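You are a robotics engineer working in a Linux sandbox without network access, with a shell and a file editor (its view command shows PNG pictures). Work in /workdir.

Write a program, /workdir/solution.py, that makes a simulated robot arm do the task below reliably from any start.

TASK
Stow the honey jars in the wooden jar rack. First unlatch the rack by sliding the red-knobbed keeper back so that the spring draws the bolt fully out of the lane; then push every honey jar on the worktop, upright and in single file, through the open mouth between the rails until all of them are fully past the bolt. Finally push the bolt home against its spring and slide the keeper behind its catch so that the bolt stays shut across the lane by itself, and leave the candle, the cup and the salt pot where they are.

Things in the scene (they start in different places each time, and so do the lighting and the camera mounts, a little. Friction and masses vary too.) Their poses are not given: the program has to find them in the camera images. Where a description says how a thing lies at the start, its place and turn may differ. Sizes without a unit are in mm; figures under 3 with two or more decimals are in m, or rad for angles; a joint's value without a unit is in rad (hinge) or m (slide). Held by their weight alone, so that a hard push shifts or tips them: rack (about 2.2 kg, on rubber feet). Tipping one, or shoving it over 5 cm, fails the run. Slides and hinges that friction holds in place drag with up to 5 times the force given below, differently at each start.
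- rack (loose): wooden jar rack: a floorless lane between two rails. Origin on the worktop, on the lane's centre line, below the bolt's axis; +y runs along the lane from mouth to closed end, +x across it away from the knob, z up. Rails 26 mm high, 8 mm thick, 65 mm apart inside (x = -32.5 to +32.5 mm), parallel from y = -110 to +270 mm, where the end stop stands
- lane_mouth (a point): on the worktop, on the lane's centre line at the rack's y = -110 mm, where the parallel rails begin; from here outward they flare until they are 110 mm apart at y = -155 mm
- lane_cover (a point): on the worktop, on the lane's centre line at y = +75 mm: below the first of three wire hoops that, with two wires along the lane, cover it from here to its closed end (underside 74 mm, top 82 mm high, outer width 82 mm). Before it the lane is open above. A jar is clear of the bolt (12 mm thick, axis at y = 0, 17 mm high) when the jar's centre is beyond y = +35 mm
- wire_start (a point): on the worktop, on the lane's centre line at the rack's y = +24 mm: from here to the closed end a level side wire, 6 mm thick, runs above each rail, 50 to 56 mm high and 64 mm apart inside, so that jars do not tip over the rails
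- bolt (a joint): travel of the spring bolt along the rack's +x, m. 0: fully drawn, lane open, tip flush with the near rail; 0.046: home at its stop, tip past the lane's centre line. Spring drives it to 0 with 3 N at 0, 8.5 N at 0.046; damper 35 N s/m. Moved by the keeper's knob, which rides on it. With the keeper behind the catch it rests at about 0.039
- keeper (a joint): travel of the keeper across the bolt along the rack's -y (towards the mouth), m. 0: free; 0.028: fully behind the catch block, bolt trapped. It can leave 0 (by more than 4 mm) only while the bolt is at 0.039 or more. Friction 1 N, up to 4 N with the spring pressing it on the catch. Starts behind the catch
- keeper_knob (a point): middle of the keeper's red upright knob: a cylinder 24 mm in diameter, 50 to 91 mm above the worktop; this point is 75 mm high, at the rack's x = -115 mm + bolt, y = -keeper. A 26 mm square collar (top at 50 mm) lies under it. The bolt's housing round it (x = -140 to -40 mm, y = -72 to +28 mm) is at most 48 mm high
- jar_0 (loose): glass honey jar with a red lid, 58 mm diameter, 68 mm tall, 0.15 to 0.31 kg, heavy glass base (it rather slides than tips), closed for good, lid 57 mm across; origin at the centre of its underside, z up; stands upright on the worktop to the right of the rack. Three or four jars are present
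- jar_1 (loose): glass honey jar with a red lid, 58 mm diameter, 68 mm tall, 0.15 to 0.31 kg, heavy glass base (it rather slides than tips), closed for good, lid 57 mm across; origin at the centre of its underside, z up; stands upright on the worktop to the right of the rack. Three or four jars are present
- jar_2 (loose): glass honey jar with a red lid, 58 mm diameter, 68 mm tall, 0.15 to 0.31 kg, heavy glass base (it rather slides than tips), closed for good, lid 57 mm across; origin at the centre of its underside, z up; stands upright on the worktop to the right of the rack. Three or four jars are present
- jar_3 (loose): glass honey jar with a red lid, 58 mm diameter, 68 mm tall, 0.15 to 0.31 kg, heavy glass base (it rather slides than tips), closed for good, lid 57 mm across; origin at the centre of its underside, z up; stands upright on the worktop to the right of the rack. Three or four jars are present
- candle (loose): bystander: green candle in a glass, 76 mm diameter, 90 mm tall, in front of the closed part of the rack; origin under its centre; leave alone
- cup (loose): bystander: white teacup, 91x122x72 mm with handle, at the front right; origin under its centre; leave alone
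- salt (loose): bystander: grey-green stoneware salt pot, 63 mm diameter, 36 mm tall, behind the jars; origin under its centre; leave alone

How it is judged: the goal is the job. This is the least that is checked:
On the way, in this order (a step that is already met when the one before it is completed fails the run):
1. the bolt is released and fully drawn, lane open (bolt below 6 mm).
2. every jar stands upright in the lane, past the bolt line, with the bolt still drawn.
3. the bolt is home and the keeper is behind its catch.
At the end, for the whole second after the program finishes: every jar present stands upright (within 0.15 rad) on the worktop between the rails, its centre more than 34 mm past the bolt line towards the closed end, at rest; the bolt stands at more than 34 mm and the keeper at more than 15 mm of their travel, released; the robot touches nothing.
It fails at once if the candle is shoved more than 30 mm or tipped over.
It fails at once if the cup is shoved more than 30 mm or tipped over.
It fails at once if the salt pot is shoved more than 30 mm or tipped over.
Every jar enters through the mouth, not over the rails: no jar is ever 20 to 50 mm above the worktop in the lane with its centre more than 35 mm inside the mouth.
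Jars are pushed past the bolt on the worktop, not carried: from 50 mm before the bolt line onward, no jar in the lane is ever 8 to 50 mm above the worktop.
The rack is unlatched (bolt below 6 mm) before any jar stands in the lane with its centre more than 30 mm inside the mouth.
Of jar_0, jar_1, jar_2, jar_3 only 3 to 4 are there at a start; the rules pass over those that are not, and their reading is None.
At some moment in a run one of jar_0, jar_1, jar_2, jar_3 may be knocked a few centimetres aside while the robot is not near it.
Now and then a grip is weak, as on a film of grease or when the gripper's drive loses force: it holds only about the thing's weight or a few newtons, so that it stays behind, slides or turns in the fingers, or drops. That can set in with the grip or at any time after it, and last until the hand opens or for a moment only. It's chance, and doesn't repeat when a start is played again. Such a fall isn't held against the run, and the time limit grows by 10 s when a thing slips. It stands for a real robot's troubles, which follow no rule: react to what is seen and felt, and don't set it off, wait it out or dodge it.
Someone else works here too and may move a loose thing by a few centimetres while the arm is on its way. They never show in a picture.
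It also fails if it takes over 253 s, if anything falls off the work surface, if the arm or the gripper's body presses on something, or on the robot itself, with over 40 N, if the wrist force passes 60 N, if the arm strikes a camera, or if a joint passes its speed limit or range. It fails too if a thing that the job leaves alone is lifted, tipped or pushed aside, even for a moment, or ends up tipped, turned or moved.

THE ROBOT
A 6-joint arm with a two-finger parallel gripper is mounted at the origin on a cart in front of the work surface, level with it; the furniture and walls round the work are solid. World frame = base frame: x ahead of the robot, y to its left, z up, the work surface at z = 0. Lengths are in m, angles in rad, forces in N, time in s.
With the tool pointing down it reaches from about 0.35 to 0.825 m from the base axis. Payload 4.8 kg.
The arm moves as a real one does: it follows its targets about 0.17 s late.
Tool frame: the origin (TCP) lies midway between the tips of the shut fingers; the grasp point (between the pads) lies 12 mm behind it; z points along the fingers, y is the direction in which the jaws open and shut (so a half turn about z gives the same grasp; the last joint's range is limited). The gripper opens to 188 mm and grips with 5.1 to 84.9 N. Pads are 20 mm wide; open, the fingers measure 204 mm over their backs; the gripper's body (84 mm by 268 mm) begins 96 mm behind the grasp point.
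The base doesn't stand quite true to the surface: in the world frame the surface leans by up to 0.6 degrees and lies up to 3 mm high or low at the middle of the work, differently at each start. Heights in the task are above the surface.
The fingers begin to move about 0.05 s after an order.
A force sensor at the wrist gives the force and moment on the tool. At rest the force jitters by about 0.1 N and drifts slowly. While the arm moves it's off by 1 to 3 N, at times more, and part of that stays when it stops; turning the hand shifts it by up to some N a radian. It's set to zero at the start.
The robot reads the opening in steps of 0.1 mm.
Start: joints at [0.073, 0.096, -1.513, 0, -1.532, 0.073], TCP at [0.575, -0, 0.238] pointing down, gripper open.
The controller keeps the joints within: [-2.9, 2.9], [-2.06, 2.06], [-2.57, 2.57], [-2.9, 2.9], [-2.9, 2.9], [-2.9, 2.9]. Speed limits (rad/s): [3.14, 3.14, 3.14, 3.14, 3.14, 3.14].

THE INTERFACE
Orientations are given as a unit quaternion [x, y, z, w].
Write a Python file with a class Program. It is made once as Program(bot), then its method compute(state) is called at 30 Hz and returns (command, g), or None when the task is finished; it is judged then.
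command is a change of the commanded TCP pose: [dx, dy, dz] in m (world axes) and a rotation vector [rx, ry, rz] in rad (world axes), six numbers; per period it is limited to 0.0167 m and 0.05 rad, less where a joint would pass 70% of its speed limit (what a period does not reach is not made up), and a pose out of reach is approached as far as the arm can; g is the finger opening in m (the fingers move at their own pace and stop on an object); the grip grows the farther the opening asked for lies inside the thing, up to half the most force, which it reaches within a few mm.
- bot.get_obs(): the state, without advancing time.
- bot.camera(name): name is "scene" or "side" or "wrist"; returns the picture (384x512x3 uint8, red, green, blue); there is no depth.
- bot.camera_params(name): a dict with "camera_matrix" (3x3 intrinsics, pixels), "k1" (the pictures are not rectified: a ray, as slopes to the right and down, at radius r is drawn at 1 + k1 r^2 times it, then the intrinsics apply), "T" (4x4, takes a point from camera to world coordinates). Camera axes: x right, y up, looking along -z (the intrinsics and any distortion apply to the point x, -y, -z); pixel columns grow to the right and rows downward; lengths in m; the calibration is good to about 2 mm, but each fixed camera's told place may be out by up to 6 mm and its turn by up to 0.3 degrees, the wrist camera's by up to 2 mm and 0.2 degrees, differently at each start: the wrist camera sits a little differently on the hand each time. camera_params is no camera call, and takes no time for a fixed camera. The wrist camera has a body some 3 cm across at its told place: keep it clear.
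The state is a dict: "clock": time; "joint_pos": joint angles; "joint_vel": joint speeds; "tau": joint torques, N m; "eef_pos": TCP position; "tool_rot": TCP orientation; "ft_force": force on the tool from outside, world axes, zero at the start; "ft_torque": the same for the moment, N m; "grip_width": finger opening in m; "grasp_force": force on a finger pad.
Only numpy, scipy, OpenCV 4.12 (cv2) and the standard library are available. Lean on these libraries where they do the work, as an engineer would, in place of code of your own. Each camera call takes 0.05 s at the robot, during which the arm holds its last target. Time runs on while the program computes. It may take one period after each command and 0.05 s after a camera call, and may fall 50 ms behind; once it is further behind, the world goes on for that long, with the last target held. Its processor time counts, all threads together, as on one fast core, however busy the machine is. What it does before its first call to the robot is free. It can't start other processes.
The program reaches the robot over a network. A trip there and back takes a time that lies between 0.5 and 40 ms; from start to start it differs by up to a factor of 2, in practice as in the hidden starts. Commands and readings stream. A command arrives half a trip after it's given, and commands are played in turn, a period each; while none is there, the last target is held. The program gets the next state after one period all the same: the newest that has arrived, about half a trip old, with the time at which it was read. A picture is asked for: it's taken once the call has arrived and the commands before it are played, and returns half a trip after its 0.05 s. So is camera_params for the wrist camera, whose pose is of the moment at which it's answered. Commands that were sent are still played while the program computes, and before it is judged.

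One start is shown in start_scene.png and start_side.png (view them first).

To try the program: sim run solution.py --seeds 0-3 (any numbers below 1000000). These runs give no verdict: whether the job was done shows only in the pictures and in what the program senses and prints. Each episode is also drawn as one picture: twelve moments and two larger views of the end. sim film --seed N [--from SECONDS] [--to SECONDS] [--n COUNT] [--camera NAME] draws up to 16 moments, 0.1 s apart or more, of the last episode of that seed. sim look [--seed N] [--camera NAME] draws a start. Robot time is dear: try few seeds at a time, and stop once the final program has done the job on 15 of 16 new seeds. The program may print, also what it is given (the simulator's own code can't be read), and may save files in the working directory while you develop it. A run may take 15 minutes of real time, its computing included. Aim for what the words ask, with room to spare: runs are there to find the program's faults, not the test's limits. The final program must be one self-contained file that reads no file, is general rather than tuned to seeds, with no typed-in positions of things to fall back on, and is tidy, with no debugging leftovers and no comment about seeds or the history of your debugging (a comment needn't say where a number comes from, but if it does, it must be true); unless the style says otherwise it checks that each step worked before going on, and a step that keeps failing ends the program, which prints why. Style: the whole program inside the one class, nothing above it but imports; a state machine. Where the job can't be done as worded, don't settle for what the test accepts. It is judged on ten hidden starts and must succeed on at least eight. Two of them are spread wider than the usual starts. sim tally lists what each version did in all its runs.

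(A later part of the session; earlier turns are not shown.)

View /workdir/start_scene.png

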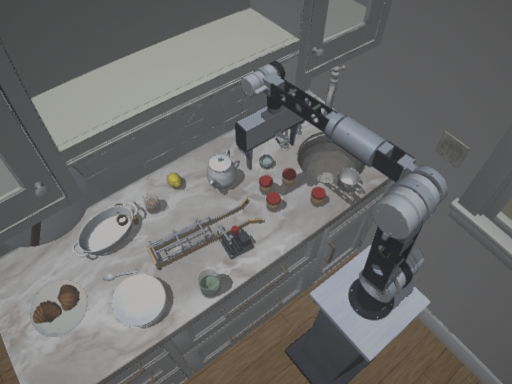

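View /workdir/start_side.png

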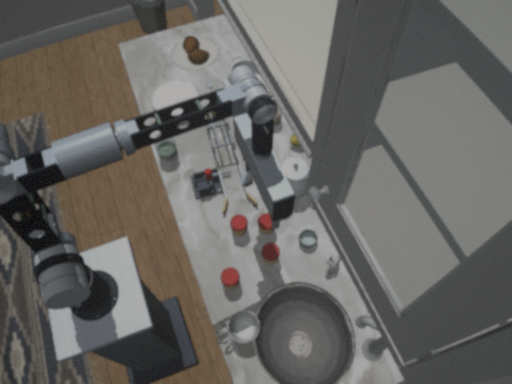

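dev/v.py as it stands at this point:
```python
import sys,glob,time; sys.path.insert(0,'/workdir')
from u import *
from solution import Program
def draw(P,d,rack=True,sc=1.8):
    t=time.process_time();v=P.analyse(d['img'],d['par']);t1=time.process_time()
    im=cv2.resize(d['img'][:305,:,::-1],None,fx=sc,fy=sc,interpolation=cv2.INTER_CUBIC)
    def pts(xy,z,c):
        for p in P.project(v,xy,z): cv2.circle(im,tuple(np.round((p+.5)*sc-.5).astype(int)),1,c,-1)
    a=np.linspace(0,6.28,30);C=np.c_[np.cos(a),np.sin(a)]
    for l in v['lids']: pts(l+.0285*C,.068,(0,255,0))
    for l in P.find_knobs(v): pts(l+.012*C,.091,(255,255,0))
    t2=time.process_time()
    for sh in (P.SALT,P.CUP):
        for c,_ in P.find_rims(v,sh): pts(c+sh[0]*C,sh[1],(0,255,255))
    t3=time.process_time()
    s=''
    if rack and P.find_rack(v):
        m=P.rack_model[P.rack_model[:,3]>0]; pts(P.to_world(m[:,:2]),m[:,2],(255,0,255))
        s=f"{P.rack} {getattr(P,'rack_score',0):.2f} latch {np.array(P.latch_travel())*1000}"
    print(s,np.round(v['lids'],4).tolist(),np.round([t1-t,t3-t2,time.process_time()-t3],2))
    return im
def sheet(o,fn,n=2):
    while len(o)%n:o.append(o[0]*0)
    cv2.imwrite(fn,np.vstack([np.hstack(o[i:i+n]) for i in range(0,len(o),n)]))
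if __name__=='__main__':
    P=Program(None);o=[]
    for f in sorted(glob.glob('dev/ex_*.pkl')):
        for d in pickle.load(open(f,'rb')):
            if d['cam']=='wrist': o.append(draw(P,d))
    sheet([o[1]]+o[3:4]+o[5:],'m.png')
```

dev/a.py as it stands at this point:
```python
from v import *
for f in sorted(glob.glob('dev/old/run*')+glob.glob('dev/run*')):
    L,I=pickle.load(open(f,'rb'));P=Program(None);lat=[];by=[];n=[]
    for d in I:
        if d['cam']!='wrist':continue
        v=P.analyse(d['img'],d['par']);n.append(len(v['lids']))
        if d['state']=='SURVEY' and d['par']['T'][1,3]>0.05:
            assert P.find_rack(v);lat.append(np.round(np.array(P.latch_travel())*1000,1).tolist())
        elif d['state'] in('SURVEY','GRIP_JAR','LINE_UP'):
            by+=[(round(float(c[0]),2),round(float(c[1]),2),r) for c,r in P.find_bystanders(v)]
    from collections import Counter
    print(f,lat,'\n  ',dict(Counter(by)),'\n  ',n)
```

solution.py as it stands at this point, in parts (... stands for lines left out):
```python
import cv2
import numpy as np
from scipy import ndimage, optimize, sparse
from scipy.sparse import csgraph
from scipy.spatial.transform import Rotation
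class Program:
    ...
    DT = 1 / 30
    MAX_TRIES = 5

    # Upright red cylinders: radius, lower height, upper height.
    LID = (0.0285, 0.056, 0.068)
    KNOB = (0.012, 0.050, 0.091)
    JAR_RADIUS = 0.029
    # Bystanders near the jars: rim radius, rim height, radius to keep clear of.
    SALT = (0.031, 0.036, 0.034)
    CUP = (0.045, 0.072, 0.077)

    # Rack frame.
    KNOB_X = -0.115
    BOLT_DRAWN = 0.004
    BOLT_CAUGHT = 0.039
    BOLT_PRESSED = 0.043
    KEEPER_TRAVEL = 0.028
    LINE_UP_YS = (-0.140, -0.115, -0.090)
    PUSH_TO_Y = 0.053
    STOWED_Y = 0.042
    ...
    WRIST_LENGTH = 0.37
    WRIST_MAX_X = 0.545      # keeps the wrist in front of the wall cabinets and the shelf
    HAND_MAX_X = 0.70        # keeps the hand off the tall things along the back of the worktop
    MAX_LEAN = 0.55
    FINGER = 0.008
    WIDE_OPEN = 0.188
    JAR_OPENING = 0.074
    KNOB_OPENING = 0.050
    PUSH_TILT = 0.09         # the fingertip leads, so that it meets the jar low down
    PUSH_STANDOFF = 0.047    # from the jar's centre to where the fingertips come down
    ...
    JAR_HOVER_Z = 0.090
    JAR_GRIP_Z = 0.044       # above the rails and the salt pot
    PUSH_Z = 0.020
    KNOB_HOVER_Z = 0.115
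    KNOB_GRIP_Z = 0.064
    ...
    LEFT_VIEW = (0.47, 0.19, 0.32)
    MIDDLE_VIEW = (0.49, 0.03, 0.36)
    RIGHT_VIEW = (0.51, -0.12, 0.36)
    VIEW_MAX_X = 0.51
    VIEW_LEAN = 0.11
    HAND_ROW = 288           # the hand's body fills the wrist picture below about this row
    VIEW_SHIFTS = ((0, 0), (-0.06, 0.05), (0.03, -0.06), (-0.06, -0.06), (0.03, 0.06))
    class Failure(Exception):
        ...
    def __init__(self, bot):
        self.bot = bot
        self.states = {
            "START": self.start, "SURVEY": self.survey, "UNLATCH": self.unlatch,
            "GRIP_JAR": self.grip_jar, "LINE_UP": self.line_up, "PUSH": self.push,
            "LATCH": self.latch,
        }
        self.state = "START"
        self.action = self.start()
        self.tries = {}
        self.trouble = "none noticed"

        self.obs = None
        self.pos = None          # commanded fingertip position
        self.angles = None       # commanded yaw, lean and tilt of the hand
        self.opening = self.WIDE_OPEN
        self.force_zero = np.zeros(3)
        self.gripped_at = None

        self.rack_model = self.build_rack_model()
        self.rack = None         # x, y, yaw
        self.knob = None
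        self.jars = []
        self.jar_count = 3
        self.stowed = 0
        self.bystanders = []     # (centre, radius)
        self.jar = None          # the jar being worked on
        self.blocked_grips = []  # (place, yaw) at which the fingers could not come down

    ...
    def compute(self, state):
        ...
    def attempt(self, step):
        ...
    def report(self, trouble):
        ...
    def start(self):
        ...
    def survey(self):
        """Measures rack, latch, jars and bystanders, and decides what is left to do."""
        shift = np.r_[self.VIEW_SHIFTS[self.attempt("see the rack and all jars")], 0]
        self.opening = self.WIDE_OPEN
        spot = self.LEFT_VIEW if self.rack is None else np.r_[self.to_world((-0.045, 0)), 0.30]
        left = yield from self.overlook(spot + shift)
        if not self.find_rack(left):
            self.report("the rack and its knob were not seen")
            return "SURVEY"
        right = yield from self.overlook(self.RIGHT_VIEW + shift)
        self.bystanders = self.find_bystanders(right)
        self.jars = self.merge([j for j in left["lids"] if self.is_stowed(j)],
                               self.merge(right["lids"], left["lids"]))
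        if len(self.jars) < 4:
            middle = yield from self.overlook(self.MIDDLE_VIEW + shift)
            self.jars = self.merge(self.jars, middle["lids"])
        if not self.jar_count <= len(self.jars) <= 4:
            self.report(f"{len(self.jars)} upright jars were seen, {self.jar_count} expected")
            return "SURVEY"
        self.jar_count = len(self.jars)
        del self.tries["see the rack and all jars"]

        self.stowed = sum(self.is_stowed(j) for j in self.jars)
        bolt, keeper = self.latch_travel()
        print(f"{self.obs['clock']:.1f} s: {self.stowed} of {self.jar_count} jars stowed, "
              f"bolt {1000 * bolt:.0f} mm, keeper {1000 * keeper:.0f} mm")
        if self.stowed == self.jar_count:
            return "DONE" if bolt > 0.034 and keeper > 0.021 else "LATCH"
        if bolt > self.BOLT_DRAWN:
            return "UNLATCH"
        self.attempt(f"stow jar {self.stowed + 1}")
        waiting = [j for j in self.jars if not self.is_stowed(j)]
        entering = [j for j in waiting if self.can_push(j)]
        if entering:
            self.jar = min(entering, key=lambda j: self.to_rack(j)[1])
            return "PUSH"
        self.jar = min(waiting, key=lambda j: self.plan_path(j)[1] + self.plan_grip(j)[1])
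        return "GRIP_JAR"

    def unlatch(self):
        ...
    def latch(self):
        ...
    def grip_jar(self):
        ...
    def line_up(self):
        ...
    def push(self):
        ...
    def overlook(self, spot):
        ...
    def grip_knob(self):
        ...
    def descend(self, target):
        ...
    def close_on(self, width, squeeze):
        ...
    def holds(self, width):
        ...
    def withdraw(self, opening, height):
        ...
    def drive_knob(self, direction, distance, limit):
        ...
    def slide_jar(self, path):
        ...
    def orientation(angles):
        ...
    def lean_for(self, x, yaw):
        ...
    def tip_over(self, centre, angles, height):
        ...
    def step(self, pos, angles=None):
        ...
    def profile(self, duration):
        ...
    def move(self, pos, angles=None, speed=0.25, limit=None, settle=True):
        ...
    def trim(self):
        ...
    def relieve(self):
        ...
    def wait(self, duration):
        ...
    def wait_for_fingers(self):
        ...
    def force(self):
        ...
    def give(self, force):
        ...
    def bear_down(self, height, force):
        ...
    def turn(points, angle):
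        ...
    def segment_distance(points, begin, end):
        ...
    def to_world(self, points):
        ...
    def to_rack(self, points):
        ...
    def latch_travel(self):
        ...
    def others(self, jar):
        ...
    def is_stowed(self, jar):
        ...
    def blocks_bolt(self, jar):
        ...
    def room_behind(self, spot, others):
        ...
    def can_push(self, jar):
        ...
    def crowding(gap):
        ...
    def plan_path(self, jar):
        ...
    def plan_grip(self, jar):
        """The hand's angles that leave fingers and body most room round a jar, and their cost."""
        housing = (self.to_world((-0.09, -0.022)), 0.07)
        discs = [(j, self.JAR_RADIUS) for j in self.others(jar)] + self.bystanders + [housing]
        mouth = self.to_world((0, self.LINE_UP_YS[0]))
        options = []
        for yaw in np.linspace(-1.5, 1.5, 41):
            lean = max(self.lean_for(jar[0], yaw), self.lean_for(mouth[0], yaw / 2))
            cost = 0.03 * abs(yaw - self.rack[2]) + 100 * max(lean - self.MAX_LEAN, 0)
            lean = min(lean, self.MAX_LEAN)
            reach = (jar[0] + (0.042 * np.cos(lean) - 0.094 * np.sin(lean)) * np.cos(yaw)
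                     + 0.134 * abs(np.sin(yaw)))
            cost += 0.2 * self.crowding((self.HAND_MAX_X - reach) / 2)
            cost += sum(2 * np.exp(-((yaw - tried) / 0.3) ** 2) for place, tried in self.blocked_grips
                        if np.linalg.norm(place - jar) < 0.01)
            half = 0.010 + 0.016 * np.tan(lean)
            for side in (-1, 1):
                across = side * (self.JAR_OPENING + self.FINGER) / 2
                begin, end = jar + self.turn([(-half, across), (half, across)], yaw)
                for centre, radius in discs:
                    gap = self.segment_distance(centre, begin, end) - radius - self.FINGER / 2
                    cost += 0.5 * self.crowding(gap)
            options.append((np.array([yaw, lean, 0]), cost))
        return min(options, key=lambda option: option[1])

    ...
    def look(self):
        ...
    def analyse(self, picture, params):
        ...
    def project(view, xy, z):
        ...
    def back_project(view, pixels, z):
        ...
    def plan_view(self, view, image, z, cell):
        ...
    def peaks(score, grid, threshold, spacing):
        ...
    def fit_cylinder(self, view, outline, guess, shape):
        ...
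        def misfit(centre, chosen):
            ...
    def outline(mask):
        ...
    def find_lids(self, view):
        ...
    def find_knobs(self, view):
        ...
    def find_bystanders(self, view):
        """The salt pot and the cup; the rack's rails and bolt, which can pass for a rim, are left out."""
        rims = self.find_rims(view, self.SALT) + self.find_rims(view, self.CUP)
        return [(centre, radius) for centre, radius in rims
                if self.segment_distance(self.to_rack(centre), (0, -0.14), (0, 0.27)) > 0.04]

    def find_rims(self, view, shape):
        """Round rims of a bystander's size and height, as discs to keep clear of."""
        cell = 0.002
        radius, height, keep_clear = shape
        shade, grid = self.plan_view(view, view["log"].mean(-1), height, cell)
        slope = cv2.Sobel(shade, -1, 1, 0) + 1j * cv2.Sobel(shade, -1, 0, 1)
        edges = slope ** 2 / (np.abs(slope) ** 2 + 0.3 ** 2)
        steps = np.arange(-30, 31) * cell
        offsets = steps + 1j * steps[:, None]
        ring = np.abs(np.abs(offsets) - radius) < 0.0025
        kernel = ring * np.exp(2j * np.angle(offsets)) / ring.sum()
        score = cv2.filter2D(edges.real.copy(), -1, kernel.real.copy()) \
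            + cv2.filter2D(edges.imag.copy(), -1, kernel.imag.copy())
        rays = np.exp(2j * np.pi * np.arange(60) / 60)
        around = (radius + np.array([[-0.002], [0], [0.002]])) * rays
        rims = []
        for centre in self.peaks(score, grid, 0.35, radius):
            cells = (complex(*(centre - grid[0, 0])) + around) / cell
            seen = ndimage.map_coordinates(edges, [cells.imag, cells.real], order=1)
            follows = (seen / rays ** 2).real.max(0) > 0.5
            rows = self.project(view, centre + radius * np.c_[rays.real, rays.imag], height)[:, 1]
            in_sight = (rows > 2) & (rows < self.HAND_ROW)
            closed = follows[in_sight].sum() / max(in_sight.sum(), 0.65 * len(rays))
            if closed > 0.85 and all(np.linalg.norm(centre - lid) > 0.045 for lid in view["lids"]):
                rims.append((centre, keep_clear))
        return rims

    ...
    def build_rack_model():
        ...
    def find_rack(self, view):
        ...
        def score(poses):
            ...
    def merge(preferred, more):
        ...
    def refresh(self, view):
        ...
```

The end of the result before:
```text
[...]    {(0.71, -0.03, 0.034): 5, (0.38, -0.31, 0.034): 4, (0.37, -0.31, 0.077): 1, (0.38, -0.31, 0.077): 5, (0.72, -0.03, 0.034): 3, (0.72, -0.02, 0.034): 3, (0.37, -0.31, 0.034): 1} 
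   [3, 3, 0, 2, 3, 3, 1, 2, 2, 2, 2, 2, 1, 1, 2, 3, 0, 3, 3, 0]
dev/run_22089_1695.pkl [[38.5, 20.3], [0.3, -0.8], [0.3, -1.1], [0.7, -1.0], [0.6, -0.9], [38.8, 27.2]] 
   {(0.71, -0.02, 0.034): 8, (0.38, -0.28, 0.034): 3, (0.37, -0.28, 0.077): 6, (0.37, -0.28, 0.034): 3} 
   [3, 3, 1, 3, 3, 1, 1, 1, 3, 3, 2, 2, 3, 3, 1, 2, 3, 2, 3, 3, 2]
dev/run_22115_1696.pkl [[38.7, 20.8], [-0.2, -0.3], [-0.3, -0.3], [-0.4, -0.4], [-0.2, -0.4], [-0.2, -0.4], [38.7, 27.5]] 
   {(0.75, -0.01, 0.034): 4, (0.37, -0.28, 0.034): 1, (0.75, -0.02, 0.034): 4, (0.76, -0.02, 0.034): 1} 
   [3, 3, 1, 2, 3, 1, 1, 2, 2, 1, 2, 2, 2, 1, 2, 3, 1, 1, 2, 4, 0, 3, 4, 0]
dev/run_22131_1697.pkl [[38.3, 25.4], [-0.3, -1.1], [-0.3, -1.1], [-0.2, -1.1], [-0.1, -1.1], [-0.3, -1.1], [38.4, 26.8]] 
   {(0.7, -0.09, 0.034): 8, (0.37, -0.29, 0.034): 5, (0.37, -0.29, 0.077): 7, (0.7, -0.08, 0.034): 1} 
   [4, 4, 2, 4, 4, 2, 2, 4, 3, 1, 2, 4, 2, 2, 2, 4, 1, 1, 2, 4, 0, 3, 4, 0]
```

```bash
cd /workdir; sed 's/^            if closed > 0.85 and/            if closed>.7 and radius>.04: print("  ",centre.round(3),round(closed,2),in_sight.sum(),"".join("#" if f else "." for f in follows))\n&/' solution.py > dev/s2.py; cat > dev/a.py <<'E'
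from v import *
from s2 import Program
o=[]
for f in sorted(glob.glob('dev/old/run*')+glob.glob('dev/run*')):
    L,I=pickle.load(open(f,'rb'));P=Program(None);print(f)
    for d in [d for d in I if d['state']=='SURVEY' and d['par']['T'][1,3]<0.05][:2]:
        v=P.analyse(d['img'],d['par']);P.find_rims(v,P.CUP)
    o.append(cv2.resize(d['img'][215:305,310:430,::-1],None,fx=4,fy=4,interpolation=cv2.INTER_CUBIC))
sheet(o,'m.png',3)
E
python3 dev/a.py
```

View /workdir/m.png

```text
dev/old/run_21516_1382.pkl
   [ 0.375 -0.294] 0.88 41 ###############.########################.###.####.#########.
   [0.751 0.144] 0.72 43 .....................###############################........
   [ 0.375 -0.293] 0.98 41 ###########################################################.
   [0.517 0.147] 0.77 60 #####...#.#########.#...#########.####.###########..#..#####
   [0.751 0.145] 0.72 43 .....................###############################........
dev/old/run_21744_1486.pkl
   [ 0.374 -0.311] 0.98 41 ##########################.........########################.
   [ 0.374 -0.312] 1.0 41 ############################.#...##.########################
dev/old/run_21744_1489.pkl
   [ 0.371 -0.288] 0.95 39 ###################.##.##.#.......###.#####################.
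   [ 0.372 -0.289] 0.97 39 ###################.#####....#....#....#####################
   [0.75  0.143] 0.72 43 .....................###############################........
dev/old/run_21745_1484.pkl
   [ 0.394 -0.261] 0.82 56 ####################.###############.###..###...###...######
   [ 0.396 -0.261] 0.86 57 ####################################..#######..###....######
dev/old/run_21772_1491.pkl
   [ 0.401 -0.294] 0.98 60 ##################.#########################################
   [ 0.401 -0.294] 0.98 60 ##################.#########################################
   [0.463 0.23 ] 0.72 60 #####.....########.####.#######.###.##.#########.......#####
dev/run_22087_1692.pkl
   [ 0.374 -0.311] 1.0 41 ########################.#.##.#.###.########################
   [ 0.375 -0.311] 0.95 41 .#########################...#...##########################.
dev/run_22089_1695.pkl
   [ 0.374 -0.279] 0.93 41 ##################...######.#.....#..#######################
   [ 0.373 -0.279] 0.95 40 ##################...#####..##..#....#######################
dev/run_22115_1696.pkl
   [ 0.395 -0.26 ] 0.81 57 ##########################....################........######
   [0.753 0.146] 0.74 42 ....................###############################.........
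   [ 0.395 -0.261] 0.79 57 ##########################....############.#.#.......#######
   [0.753 0.145] 0.72 43 ....................###############################.........
dev/run_22131_1697.pkl
   [ 0.366 -0.291] 0.95 37 ####################...................#####################
   [ 0.365 -0.291] 0.95 37 ###################.#...................####################
   [0.753 0.141] 0.71 41 .....................##.###########################.........
```

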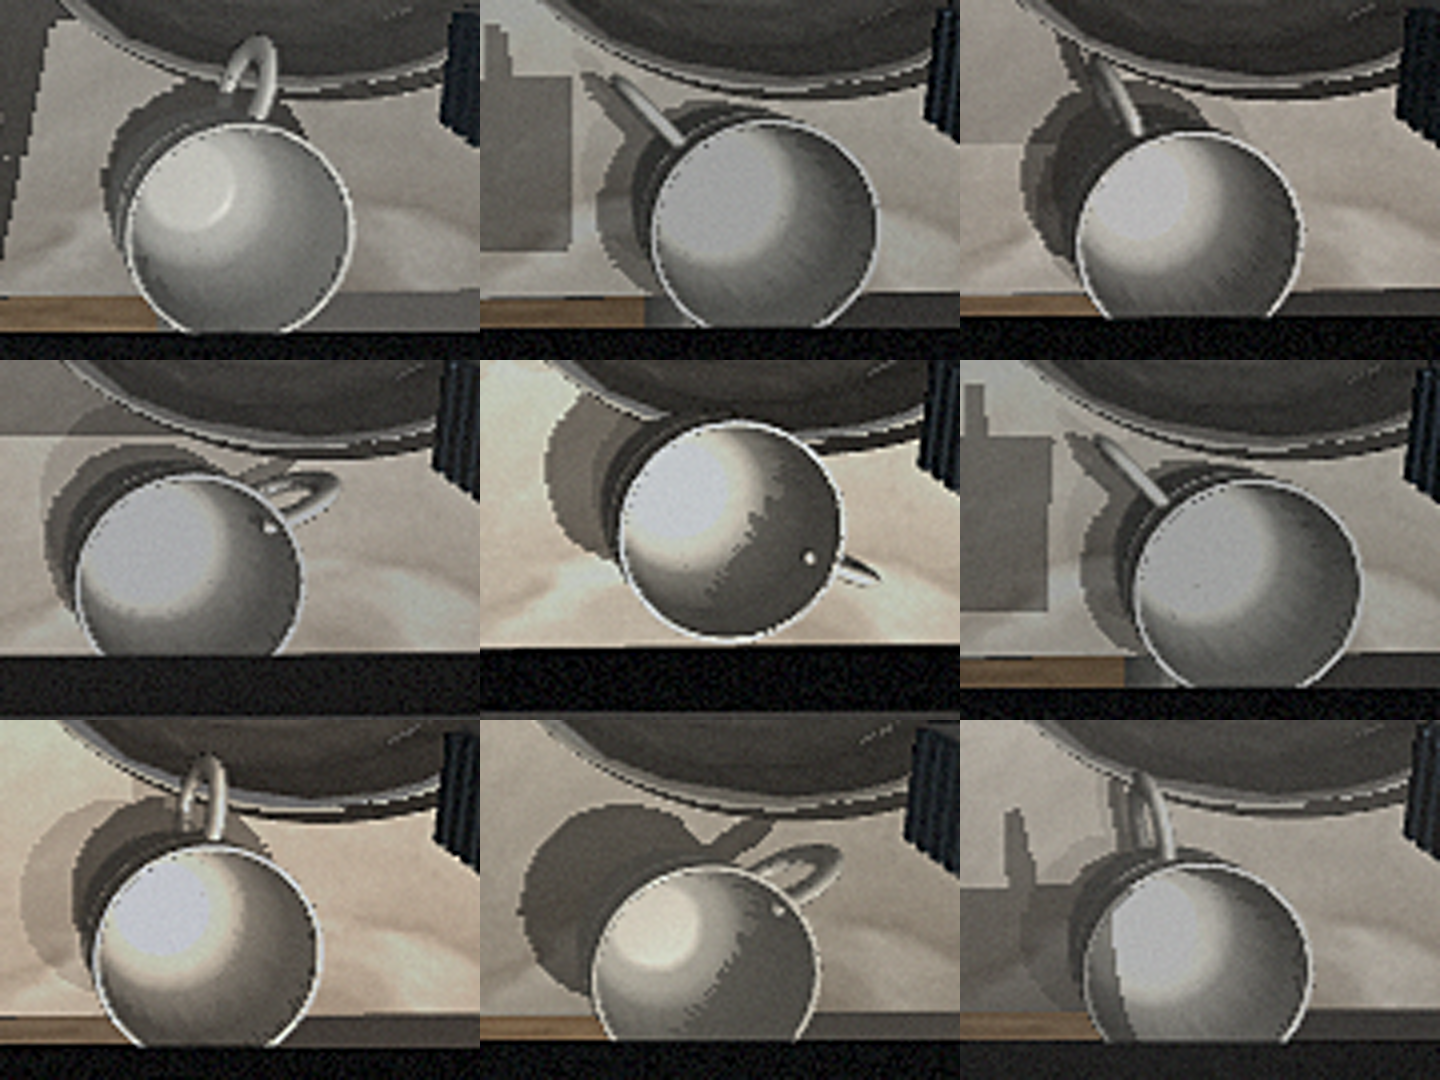

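```bash
cd /workdir && python3 - <<'E'
s=open('solution.py').read()
def rep(a,b):
    global s
    assert s.count(a)==1,a
    s=s.replace(a,b)
rep('''rim radius, rim height, radius to keep clear of.
    SALT = (0.031, 0.036, 0.034)
    CUP = (0.045, 0.072, 0.077)''','''rim radius, rim height, share of the rim that must show,
    # radius to keep clear of.
    SALT = (0.031, 0.036, 0.85, 0.034)
    CUP = (0.045, 0.072, 0.76, 0.077)''')
rep("radius, height, keep_clear = shape","radius, height, least_share, keep_clear = shape")
rep("closed > 0.85 and","share > least_share and")
rep("            closed = follows","            share = follows")
rep('''the rack's rails and bolt, which can pass for a rim, are left out."""''','''parts of the rack that pass for a rim are left out."""''')
rep('''                if self.segment_distance(self.to_rack(centre), (0, -0.14), (0, 0.27)) > 0.04]''','''                if self.segment_distance(self.to_rack(centre), (0, -0.14), (0, 0.27)) > 0.04
                and np.linalg.norm(self.to_rack(centre) - self.HOUSING[0]) > self.HOUSING[1]]''')
rep("housing = (self.to_world((-0.09, -0.022)), 0.07)","housing = (self.to_world(self.HOUSING[0]), self.HOUSING[1])")
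rep("    KNOB_X = -0.115\n","    HOUSING = ((-0.090, -0.022), 0.071)     # centre and radius of a disc round it\n    KNOB_X = -0.115\n")
rep('''        if self.stowed == self.jar_count:
            return "DONE" if bolt > 0.034 and keeper > 0.021 else "LATCH"
''','''        if stowed == self.jar_count:
            return "DONE" if bolt > 0.034 and keeper > 0.021 else "LATCH"
''')
rep("        self.stowed = 0\n","")
s=s.replace("self.stowed","stowed")
open('solution.py','w').write(s)
E
sed -n 1,330p solution.py; awk 'length>110' solution.py
```

```text
import cv2
import numpy as np
from scipy import ndimage, optimize, sparse
from scipy.sparse import csgraph
from scipy.spatial.transform import Rotation


class Program:
    """Stows the honey jars in the rack: unlatch, push the jars in one by one, latch.

    A state machine. Each state is a generator that yields one command per period and
    returns the name of the next state. SURVEY measures the scene with the wrist camera,
    which checks the step before it, and picks the next step:

        SURVEY -> UNLATCH -> SURVEY
        SURVEY -> GRIP_JAR -> LINE_UP -> PUSH -> SURVEY
        SURVEY -> LATCH -> SURVEY -> DONE

    Jars are never lifted: one is slid to the mouth between the fingers, let go, and
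    pushed down the lane with the shut fingers. Lengths are in m, angles in rad, forces in N.
    """

    DT = 1 / 30
    MAX_TRIES = 5

    # Upright red cylinders: radius, lower height, upper height.
    LID = (0.0285, 0.056, 0.068)
    KNOB = (0.012, 0.050, 0.091)
    JAR_RADIUS = 0.029
    # Bystanders near the jars: rim radius, rim height, share of the rim that must show,
    # radius to keep clear of.
    SALT = (0.031, 0.036, 0.85, 0.034)
    CUP = (0.045, 0.072, 0.76, 0.077)

    # Rack frame.
    HOUSING = ((-0.090, -0.022), 0.071)     # centre and radius of a disc round it
    KNOB_X = -0.115
    BOLT_DRAWN = 0.004
    BOLT_CAUGHT = 0.039
    BOLT_PRESSED = 0.043
    KEEPER_TRAVEL = 0.028
    LINE_UP_YS = (-0.140, -0.115, -0.090)
    PUSH_TO_Y = 0.053
    STOWED_Y = 0.042

    # Hand.
    WRIST_LENGTH = 0.37
    WRIST_MAX_X = 0.545      # keeps the wrist in front of the wall cabinets and the shelf
    HAND_MAX_X = 0.70        # keeps the hand off the tall things along the back of the worktop
    MAX_LEAN = 0.55
    FINGER = 0.008
    WIDE_OPEN = 0.188
    JAR_OPENING = 0.074
    KNOB_OPENING = 0.050
    PUSH_TILT = 0.09         # the fingertip leads, so that it meets the jar low down
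    PUSH_STANDOFF = 0.047    # from the jar's centre to where the fingertips come down

    # Fingertip heights.
    JAR_HOVER_Z = 0.090
    JAR_GRIP_Z = 0.044       # above the rails and the salt pot
    PUSH_Z = 0.020
    KNOB_HOVER_Z = 0.115
    KNOB_GRIP_Z = 0.064

    # Fingertip positions from which the camera overlooks the worktop; the middle one
    # shows what the fingers hide from the other two.
    LEFT_VIEW = (0.47, 0.19, 0.32)
    MIDDLE_VIEW = (0.49, 0.03, 0.36)
    RIGHT_VIEW = (0.51, -0.12, 0.36)
    VIEW_MAX_X = 0.51
    VIEW_LEAN = 0.11
    HAND_ROW = 288           # the hand's body fills the wrist picture below about this row
    VIEW_SHIFTS = ((0, 0), (-0.06, 0.05), (0.03, -0.06), (-0.06, -0.06), (0.03, 0.06))

    class Failure(Exception):
        """A step kept failing."""

    def __init__(self, bot):
        self.bot = bot
        self.states = {
            "START": self.start, "SURVEY": self.survey, "UNLATCH": self.unlatch,
            "GRIP_JAR": self.grip_jar, "LINE_UP": self.line_up, "PUSH": self.push,
            "LATCH": self.latch,
        }
        self.state = "START"
        self.action = self.start()
        self.tries = {}
        self.trouble = "none noticed"

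        self.obs = None
        self.pos = None          # commanded fingertip position
        self.angles = None       # commanded yaw, lean and tilt of the hand
        self.opening = self.WIDE_OPEN
        self.force_zero = np.zeros(3)
        self.gripped_at = None

        self.rack_model = self.build_rack_model()
        self.rack = None         # x, y, yaw
        self.knob = None
        self.jars = []
        self.jar_count = 3
        self.bystanders = []     # (centre, radius)
        self.jar = None          # the jar being worked on
        self.blocked_grips = []  # (place, yaw) at which the fingers could not come down

    # ------------------------------------------------------------------ state machine

    def compute(self, state):
        self.obs = state
        while self.state not in ("DONE", "FAILED"):
            try:
                return next(self.action), self.opening
            except StopIteration as finished:
                self.state = finished.value
                if self.state in self.states:
                    self.action = self.states[self.state]()
            except self.Failure as failure:
                print(f"Giving up in {self.state}: {failure}")
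                self.state = "FAILED"
        return None

    def attempt(self, step):
        """Counts a try at a step and returns how many came before it."""
        before = self.tries.get(step, 0)
        if before >= self.MAX_TRIES:
            raise self.Failure(f"could not {step} in {before} tries (last trouble: {self.trouble})")
        self.tries[step] = before + 1
        return before

    def report(self, trouble):
        self.trouble = trouble
        print(f"{self.obs['clock']:.1f} s, {self.state}: {trouble}")

    def start(self):
        self.pos = np.array(self.obs["eef_pos"], float)
        self.angles = np.zeros(3)
        yield from self.move(self.pos - (0.04, 0, 0), self.angles)
        return "SURVEY"

    def survey(self):
        """Measures rack, latch, jars and bystanders, and decides what is left to do."""
        shift = np.r_[self.VIEW_SHIFTS[self.attempt("see the rack and all jars")], 0]
        self.opening = self.WIDE_OPEN
        spot = self.LEFT_VIEW if self.rack is None else np.r_[self.to_world((-0.045, 0)), 0.30]
        left = yield from self.overlook(spot + shift)
        if not self.find_rack(left):
            self.report("the rack and its knob were not seen")
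            return "SURVEY"
        right = yield from self.overlook(self.RIGHT_VIEW + shift)
        self.bystanders = self.find_bystanders(right)
        self.jars = self.merge([j for j in left["lids"] if self.is_stowed(j)],
                               self.merge(right["lids"], left["lids"]))
        if len(self.jars) < 4:
            middle = yield from self.overlook(self.MIDDLE_VIEW + shift)
            self.jars = self.merge(self.jars, middle["lids"])
        if not self.jar_count <= len(self.jars) <= 4:
            self.report(f"{len(self.jars)} upright jars were seen, {self.jar_count} expected")
            return "SURVEY"
        self.jar_count = len(self.jars)
        del self.tries["see the rack and all jars"]

        stowed = sum(self.is_stowed(j) for j in self.jars)
        bolt, keeper = self.latch_travel()
        print(f"{self.obs['clock']:.1f} s: {stowed} of {self.jar_count} jars stowed, "
              f"bolt {1000 * bolt:.0f} mm, keeper {1000 * keeper:.0f} mm")
        if stowed == self.jar_count:
            return "DONE" if bolt > 0.034 and keeper > 0.021 else "LATCH"
        if bolt > self.BOLT_DRAWN:
            return "UNLATCH"
        self.attempt(f"stow jar {stowed + 1}")
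        waiting = [j for j in self.jars if not self.is_stowed(j)]
        entering = [j for j in waiting if self.can_push(j)]
        if entering:
            self.jar = min(entering, key=lambda j: self.to_rack(j)[1])
            return "PUSH"
        self.jar = min(waiting, key=lambda j: self.plan_path(j)[1] + self.plan_grip(j)[1])
        return "GRIP_JAR"

    def unlatch(self):
        """Eases the keeper off its catch, slides it back and lets the spring draw the bolt."""
        self.attempt("unlatch the rack")
        if (yield from self.grip_knob()):
            bolt, keeper = self.latch_travel()
            if bolt > 0.030:
                yield from self.drive_knob((1, 0), self.BOLT_PRESSED - self.BOLT_CAUGHT, 13)
            yield from self.drive_knob((0, 1), keeper + 0.003, 10)
        yield from self.withdraw(self.KNOB_OPENING, self.KNOB_HOVER_Z)
        return "SURVEY"

    def latch(self):
        """Pushes the bolt home and slides the keeper behind its catch."""
        retries = self.attempt("latch the rack")
        if (yield from self.grip_knob()):
            bolt, keeper = self.latch_travel()
            stroke = self.BOLT_PRESSED - (bolt if bolt > self.BOLT_DRAWN else 0) + 0.002 * retries
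            travelled = yield from self.drive_knob((1, 0), stroke, 15)
            if travelled < stroke - 0.004:
                self.report("the bolt did not go home")
            else:
                yield from self.drive_knob((0, -1), self.KEEPER_TRAVEL - keeper, 10)
        yield from self.withdraw(self.KNOB_OPENING, self.KNOB_HOVER_Z)
        return "SURVEY"

    def grip_jar(self):
        """Checks from close above that the jar is still there, then takes it by its sides."""
        self.opening = self.JAR_OPENING
        below_cabinets = np.array([min(self.jar[0], self.WRIST_MAX_X), self.jar[1], 0.2])
        yield from self.move(below_cabinets, settle=False)
        angles, _ = self.plan_grip(self.jar)
        for _ in range(3):
            yield from self.move(self.tip_over(self.jar, angles, self.JAR_HOVER_Z), angles)
            shift = self.refresh(self.look())
            if shift is None:
                self.report("the jar is not where it was seen")
                return "SURVEY"
            better, _ = self.plan_grip(self.jar)
            if shift < 0.007 and abs(better[0] - angles[0]) < 0.2:
                break
            self.report("the jars have shifted")
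            angles = better
        else:
            return "SURVEY"
        if not (yield from self.descend(self.tip_over(self.jar, angles, self.JAR_GRIP_Z))):
            self.blocked_grips.append((self.jar, angles[0]))
        elif (yield from self.close_on(2 * self.JAR_RADIUS, 0.002)):
            return "LINE_UP"
        yield from self.withdraw(self.JAR_OPENING, self.JAR_HOVER_Z)
        return "SURVEY"

    def line_up(self):
        """Slides the held jar over the worktop to the mouth, lets go and checks its place."""
        arrived = yield from self.slide_jar(self.plan_path(self.jar)[0])
        yield from self.withdraw(self.JAR_OPENING, self.JAR_HOVER_Z)
        if not arrived:
            return "SURVEY"
        if self.refresh(self.look()) is None or not self.can_push(self.jar):
            self.report("the jar does not stand ready in the mouth")
            return "SURVEY"
        return "PUSH"

    def push(self):
        """Pushes the jar, and the file ahead of it, past the bolt with the shut fingers."""
        self.opening = 0.0
        x, y = self.to_rack(self.jar)
        begin = self.to_world((x, y - self.PUSH_STANDOFF))
        end = self.to_world((0, self.PUSH_TO_Y - self.JAR_RADIUS - self.FINGER))
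        yaw = self.rack[2]
        angles = np.array([yaw, self.lean_for(max(begin[0], end[0]), yaw), self.PUSH_TILT])
        yield from self.move(np.r_[begin, self.JAR_HOVER_Z], angles)
        yield from self.wait_for_fingers()
        if (yield from self.descend(np.r_[begin, self.PUSH_Z])):
            if not (yield from self.move(np.r_[end, self.PUSH_Z], speed=0.06, limit=18)):
                self.report("the jars are stuck in the lane")
            yield from self.move(self.pos - np.r_[self.turn((0, 0.010), yaw), 0], settle=False)
        yield from self.move(np.r_[self.pos[:2], self.KNOB_HOVER_Z], settle=False)
        return "SURVEY"

    # ------------------------------------------------------------------ handling

    def overlook(self, spot):
        spot = np.array([min(spot[0], self.VIEW_MAX_X), spot[1], spot[2]])
        yield from self.move(spot, (0, self.VIEW_LEAN, 0))
        yield from self.wait_for_fingers()
        return self.look()

    def grip_knob(self):
        self.opening = self.KNOB_OPENING
        yaw = self.rack[2]
        angles = np.array([yaw, self.lean_for(self.to_world((-0.065, 0))[0], yaw), 0])
        yield from self.move(np.r_[self.knob, self.KNOB_HOVER_Z], angles)
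        yield from self.wait_for_fingers()
        view = self.look()
        if self.state == "LATCH" and any(map(self.blocks_bolt, view["lids"])):
            self.report("a jar stands in the bolt's way")
            return False
        near = [k for k in self.find_knobs(view) if np.linalg.norm(k - self.knob) < 0.007]
        if not near:
            self.report("the knob is not where it was seen")
            return False
        if not (yield from self.descend(self.tip_over(near[0], angles, self.KNOB_GRIP_Z))):
            return False
        held = yield from self.close_on(2 * self.KNOB[0], 0.005)
        self.gripped_at = np.array(self.obs["eef_pos"])
        return held

    def descend(self, target):
        """Lines up above the target and goes down to it; False if something is in the way."""
        yield from self.move(np.r_[target[:2], self.pos[2]])
        self.force_zero = np.array(self.obs["ft_force"])
        free = yield from self.move(target, speed=0.04, limit=8)
        if not free:
            self.report("the fingers met something on the way down")
        return free

    def close_on(self, width, squeeze):
        """Shuts the fingers gently, letting the hand centre itself; True if the thing is held."""
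        self.force_zero = np.array(self.obs["ft_force"])
        jaw = np.r_[self.turn((0, 1), self.angles[0]), 0]
        for opening in np.r_[np.linspace(width + 0.010, width - squeeze, 20), [width - squeeze] * 10]:
            self.opening = opening
            yield self.step(self.pos + jaw * self.give(self.force() @ jaw))
        held = self.holds(width)
        if not held:
            self.report("the fingers shut on nothing or on the wrong thing")
        return held

    def holds(self, width):
        return self.obs["grasp_force"] > 1 and abs(self.obs["grip_width"] - width) < 0.004

    def withdraw(self, opening, height):
        self.opening = opening
        yield from self.wait_for_fingers()
        yield from self.move(np.r_[self.pos[:2], height], speed=0.12)

    def drive_knob(self, direction, distance, limit):
        """Moves the held knob along a rack direction, up to a distance or a resisting force.

        The hand bears down meanwhile, so that the rack's feet hold against the spring.
        Returns the distance covered; distances count from where the knob was gripped.
        """
        along = np.r_[self.turn(direction, self.rack[2]), 0]
        for _ in range(int(7 / self.DT)):
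            travelled = (self.obs["eef_pos"] - self.gripped_at) @ along
            if not self.holds(2 * self.KNOB[0]):
                self.report("the knob slipped out of the fingers")
                break
            if travelled > distance - 0.0007 or -self.force() @ along > limit:
                break
            pos = self.pos + along * np.clip(1.5 * (distance - travelled), 0.004, 0.02) * self.DT
            pos[2] = self.bear_down(self.KNOB_GRIP_Z, 10)
            pixels = self.project(view, self.turn(model[:, :2], poses[:, 2:]) + poses[:, None, :2], model[:, 2])
```

```bash
cd /workdir && python3 - <<'E'
s=open('solution.py').read()
def rep(a,b):
    global s
    assert s.count(a)==1,a
    s=s.replace(a,b)
rep('''        if not self.jar_count <= len(self.jars) <= 4:
            self.report(f"{len(self.jars)} upright jars were seen, {self.jar_count} expected")
            return "SURVEY"
        self.jar_count = len(self.jars)
''','''        count = len(self.jars)
        if not self.sure_count <= count <= 4:
            self.report(f"{count} upright jars were seen, {self.sure_count} expected")
            return "SURVEY"
        # A jar that moves between two pictures counts twice, so a count needs two surveys to stand.
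        self.sure_count = max(self.sure_count, min(count, self.last_count))
        self.last_count = count
''')
rep("{stowed} of {self.jar_count} jars","{stowed} of {count} jars")
rep("if stowed == self.jar_count:","if stowed == count:")
rep("        self.jar_count = 3\n","        self.sure_count = 3\n        self.last_count = 3\n")
rep('''            pixels = self.project(view, self.turn(model[:, :2], poses[:, 2:]) + poses[:, None, :2], model[:, 2])
''','''            points = self.turn(model[:, :2], poses[:, 2:]) + poses[:, None, :2]
            pixels = self.project(view, points, model[:, 2])
''')
open('solution.py','w').write(s)
E
sim run solution.py --seeds 100-103; sim run solution.py --seeds 104-107
```

```text
seed 100: ran (136.43 s, 2.32 s of it while the program computed)
  peaks (forces smoothed over 0.04 s; joint_speed as a share of its limit): {'wrist_N': 18.34, 'joint_speed': 0.31}; upsets: ['jar_2 knocked at 7.3 s']
  printed:
    6.0 s: 0 of 3 jars stowed, bolt 38 mm, keeper 23 mm
    25.1 s: 0 of 3 jars stowed, bolt -0 mm, keeper -1 mm
    49.8 s: 1 of 3 jars stowed, bolt -0 mm, keeper -1 mm
    56.2 s, LINE_UP: the jar slipped out of the fingers
    64.0 s: 1 of 3 jars stowed, bolt 0 mm, keeper -1 mm
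    89.5 s: 2 of 3 jars stowed, bolt -0 mm, keeper -1 mm
    116.4 s: 3 of 3 jars stowed, bolt -0 mm, keeper -1 mm
    135.0 s: 3 of 3 jars stowed, bolt 38 mm, keeper 27 mm
seed 101: ran (140.56 s, 2.47 s of it while the program computed)
  peaks (forces smoothed over 0.04 s; joint_speed as a share of its limit): {'wrist_N': 17.7, 'joint_speed': 0.27}; upsets: ['jar_0 knocked at 32.1 s']
  printed:
    4.6 s: 0 of 4 jars stowed, bolt 39 mm, keeper 25 mm
    23.3 s: 0 of 4 jars stowed, bolt 1 mm, keeper -2 mm
    45.4 s: 1 of 4 jars stowed, bolt 1 mm, keeper -2 mm
    69.1 s: 2 of 4 jars stowed, bolt 1 mm, keeper -1 mm
    71.5 s, GRIP_JAR: the jars have shifted
    94.7 s: 3 of 4 jars stowed, bolt 1 mm, keeper -2 mm
    120.9 s: 4 of 4 jars stowed, bolt 1 mm, keeper -1 mm
    139.0 s: 4 of 4 jars stowed, bolt 39 mm, keeper 26 mm
seed 102: ran (137.23 s, 2.54 s of it while the program computed)
  peaks (forces smoothed over 0.04 s; joint_speed as a share of its limit): {'wrist_N': 17.71, 'joint_speed': 0.27}; upsets: ['jar_0 was moved 26 mm at 6.2 s', 'jar_2 knocked at 9.7 s']
  printed:
    4.6 s: 0 of 4 jars stowed, bolt 39 mm, keeper 23 mm
    22.4 s: 0 of 4 jars stowed, bolt 1 mm, keeper -1 mm
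    46.3 s: 1 of 4 jars stowed, bolt 1 mm, keeper -1 mm
    69.8 s: 2 of 4 jars stowed, bolt 1 mm, keeper -1 mm
    93.8 s: 3 of 4 jars stowed, bolt 1 mm, keeper -1 mm
    118.0 s: 4 of 4 jars stowed, bolt 1 mm, keeper -1 mm
    135.7 s: 4 of 4 jars stowed, bolt 39 mm, keeper 27 mm
seed 103: ran (137.97 s, 2.46 s of it while the program computed)
  peaks (forces smoothed over 0.04 s; joint_speed as a share of its limit): {'wrist_N': 17.59, 'joint_speed': 0.27}; upsets: ['jar_0 was moved 18 mm at 6.0 s', 'jar_2 knocked at 21.0 s']
  printed:
    4.6 s: 0 of 4 jars stowed, bolt 39 mm, keeper 20 mm
    22.9 s: 0 of 4 jars stowed, bolt 1 mm, keeper -1 mm
    45.3 s: 1 of 4 jars stowed, bolt 1 mm, keeper -1 mm
    68.9 s: 2 of 4 jars stowed, bolt 1 mm, keeper -1 mm
    92.7 s: 3 of 4 jars stowed, bolt 0 mm, keeper -1 mm
    118.4 s: 4 of 4 jars stowed, bolt 1 mm, keeper -1 mm
    136.4 s: 4 of 4 jars stowed, bolt 39 mm, keeper 27 mm
seed 100 drawn, picture: /workdir/pics/film_17_100.png
seed 101 drawn, picture: /workdir/pics/film_17_101.png
seed 102 drawn, picture: /workdir/pics/film_17_102.png
seed 103 drawn, picture: /workdir/pics/film_17_103.png
4 run
seed 104: ran (121.27 s, 2.35 s of it while the program computed)
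  peaks (forces smoothed over 0.04 s; joint_speed as a share of its limit): {'wrist_N': 20.82, 'joint_speed': 0.29}; upsets: ['jar_0 knocked at 39.9 s']
  printed:
    6.1 s: 0 of 3 jars stowed, bolt 39 mm, keeper 25 mm
    24.2 s: 0 of 3 jars stowed, bolt 0 mm, keeper -1 mm
    47.8 s: 1 of 3 jars stowed, bolt 0 mm, keeper -1 mm
    50.7 s, GRIP_JAR: the jars have shifted
    75.7 s: 2 of 3 jars stowed, bolt 0 mm, keeper -1 mm
    101.5 s: 3 of 3 jars stowed, bolt 0 mm, keeper -1 mm
    119.8 s: 3 of 3 jars stowed, bolt 39 mm, keeper 27 mm
seed 105: ran (135.08 s, 2.58 s of it while the program computed)
  peaks (forces smoothed over 0.04 s; joint_speed as a share of its limit): {'wrist_N': 17.31, 'joint_speed': 0.32}; upsets: ['jar_0 was moved 29 mm at 9.1 s', 'jar_1 knocked at 30.4 s']
  printed:
    4.5 s: 0 of 4 jars stowed, bolt 38 mm, keeper 22 mm
    22.5 s: 0 of 4 jars stowed, bolt -0 mm, keeper -0 mm
    44.6 s: 1 of 4 jars stowed, bolt -1 mm, keeper -0 mm
    66.7 s: 2 of 4 jars stowed, bolt -1 mm, keeper -0 mm
    91.1 s: 3 of 4 jars stowed, bolt -1 mm, keeper -0 mm
    116.0 s: 4 of 4 jars stowed, bolt -0 mm, keeper -0 mm
    133.5 s: 4 of 4 jars stowed, bolt 38 mm, keeper 28 mm
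seed 106: ran (167.37 s, 4.11 s of it while the program computed)
  peaks (forces smoothed over 0.04 s; joint_speed as a share of its limit): {'wrist_N': 30.77, 'joint_speed': 0.5}; upsets: ['jar_1 knocked at 40.6 s']
  printed:
    6.0 s: 0 of 3 jars stowed, bolt 38 mm, keeper 21 mm
    21.3 s, SURVEY: the rack and its knob were not seen
    26.3 s: 0 of 3 jars stowed, bolt -1 mm, keeper -1 mm
    46.0 s, SURVEY: the rack and its knob were not seen
    50.9 s: 1 of 3 jars stowed, bolt -1 mm, keeper -1 mm
    75.7 s: 1 of 3 jars stowed, bolt -1 mm, keeper -5 mm
    100.6 s: 2 of 3 jars stowed, bolt -1 mm, keeper -5 mm
    104.3 s, GRIP_JAR: the jars have shifted
    107.6 s, GRIP_JAR: the fingers met something on the way down
    114.4 s: 2 of 3 jars stowed, bolt -1 mm, keeper -5 mm
    118.1 s, GRIP_JAR: the jars have shifted
    121.3 s, GRIP_JAR: the jars have shifted
    124.6 s, GRIP_JAR: the jars have shifted
    130.3 s: 3 of 3 jars stowed, bolt 0 mm, keeper -5 mm
    132.4 s, LATCH: the knob is not where it was seen
    138.5 s: 3 of 3 jars stowed, bolt 0 mm, keeper -6 mm
    140.5 s, LATCH: the knob is not where it was seen
    146.6 s: 3 of 3 jars stowed, bolt 1 mm, keeper -5 mm
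    165.9 s: 3 of 3 jars stowed, bolt 38 mm, keeper 28 mm
seed 107: ran (138.47 s, 2.73 s of it while the program computed)
  peaks (forces smoothed over 0.04 s; joint_speed as a share of its limit): {'wrist_N': 18.27, 'joint_speed': 0.25}; upsets: ['jar_1 knocked at 46.2 s']
  printed:
    4.6 s: 0 of 4 jars stowed, bolt 39 mm, keeper 19 mm
    23.3 s: 0 of 4 jars stowed, bolt 0 mm, keeper -1 mm
    46.5 s: 1 of 4 jars stowed, bolt 0 mm, keeper -1 mm
    70.0 s: 2 of 4 jars stowed, bolt 0 mm, keeper -1 mm
    93.7 s: 3 of 4 jars stowed, bolt 0 mm, keeper -1 mm
    118.7 s: 4 of 4 jars stowed, bolt 0 mm, keeper -1 mm
    136.9 s: 4 of 4 jars stowed, bolt 39 mm, keeper 27 mm
seed 104 drawn, picture: /workdir/pics/film_21_104.png
seed 105 drawn, picture: /workdir/pics/film_21_105.png
seed 106 drawn, picture: /workdir/pics/film_21_106.png
seed 107 drawn, picture: /workdir/pics/film_21_107.png
4 run
```

View /workdir/pics/film_21_106.png

```bash
cd /workdir; mv dev/run_* dev/old; cat solution.py dev/tail.py > dev/dbg.py; sim run dev/dbg.py --seeds 100,106
```

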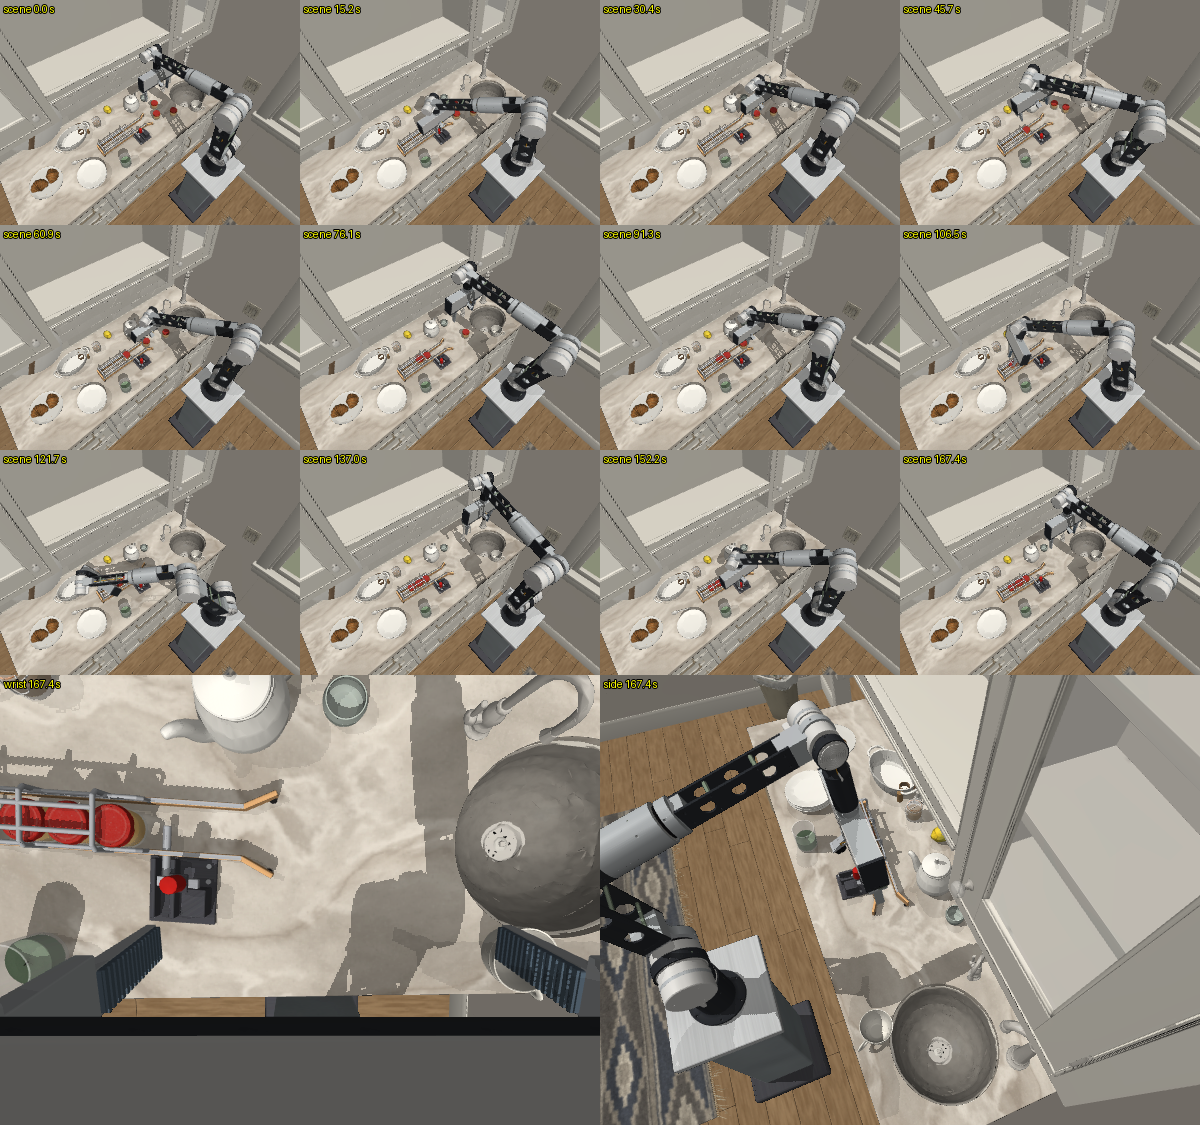

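```text
seed 100: ran (121.97 s, 1.78 s of it while the program computed)
  peaks (forces smoothed over 0.04 s; joint_speed as a share of its limit): {'wrist_N': 17.72, 'joint_speed': 0.31}; upsets: ['jar_2 knocked at 7.3 s']
  printed:
    5.9 s: 0 of 3 jars stowed, bolt 38 mm, keeper 23 mm
    24.9 s: 0 of 3 jars stowed, bolt -0 mm, keeper -1 mm
    49.4 s: 1 of 3 jars stowed, bolt -0 mm, keeper -1 mm
    74.9 s: 2 of 3 jars stowed, bolt -0 mm, keeper -1 mm
    101.9 s: 3 of 3 jars stowed, bolt -0 mm, keeper -1 mm
    120.4 s: 3 of 3 jars stowed, bolt 38 mm, keeper 27 mm
    run_22875_2067 rack [ 0.5977  0.2784 -0.1012] jars [[-2.0, 50.0], [4.0, 107.0], [-4.0, 163.0]] by [[0.702, -0.002], [0.375, -0.298], [0.751, 0.144]]
seed 106: ran (133.12 s, 2.47 s of it while the program computed)
  peaks (forces smoothed over 0.04 s; joint_speed as a share of its limit): {'wrist_N': 17.97, 'joint_speed': 0.36}; upsets: ['jar_1 knocked at 40.6 s']
  printed:
    5.9 s: 0 of 3 jars stowed, bolt 38 mm, keeper 21 mm
    25.0 s: 0 of 3 jars stowed, bolt -1 mm, keeper -5 mm
    48.3 s: 1 of 3 jars stowed, bolt -1 mm, keeper -5 mm
    72.8 s: 2 of 3 jars stowed, bolt -1 mm, keeper -5 mm
    97.8 s: 1 of 3 jars stowed, bolt -1 mm, keeper -5 mm
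    102.1 s, GRIP_JAR: the jars have shifted
    105.6 s, GRIP_JAR: the fingers met something on the way down
    108.4 s, SURVEY: the rack and its knob were not seen
    113.4 s: 3 of 3 jars stowed, bolt -1 mm, keeper -1 mm
    131.5 s: 3 of 3 jars stowed, bolt 38 mm, keeper 28 mm
    run_22888_2068 rack [0.5724 0.2445 0.0013] jars [[-5.0, 51.0], [4.0, 108.0], [2.0, 164.0]] by [[0.744, -0.021], [0.397, -0.263], [0.751, 0.147]]
seed 100 drawn, picture: /workdir/pics/film_23_100.png
seed 106 drawn, picture: /workdir/pics/film_23_106.png
2 run
```

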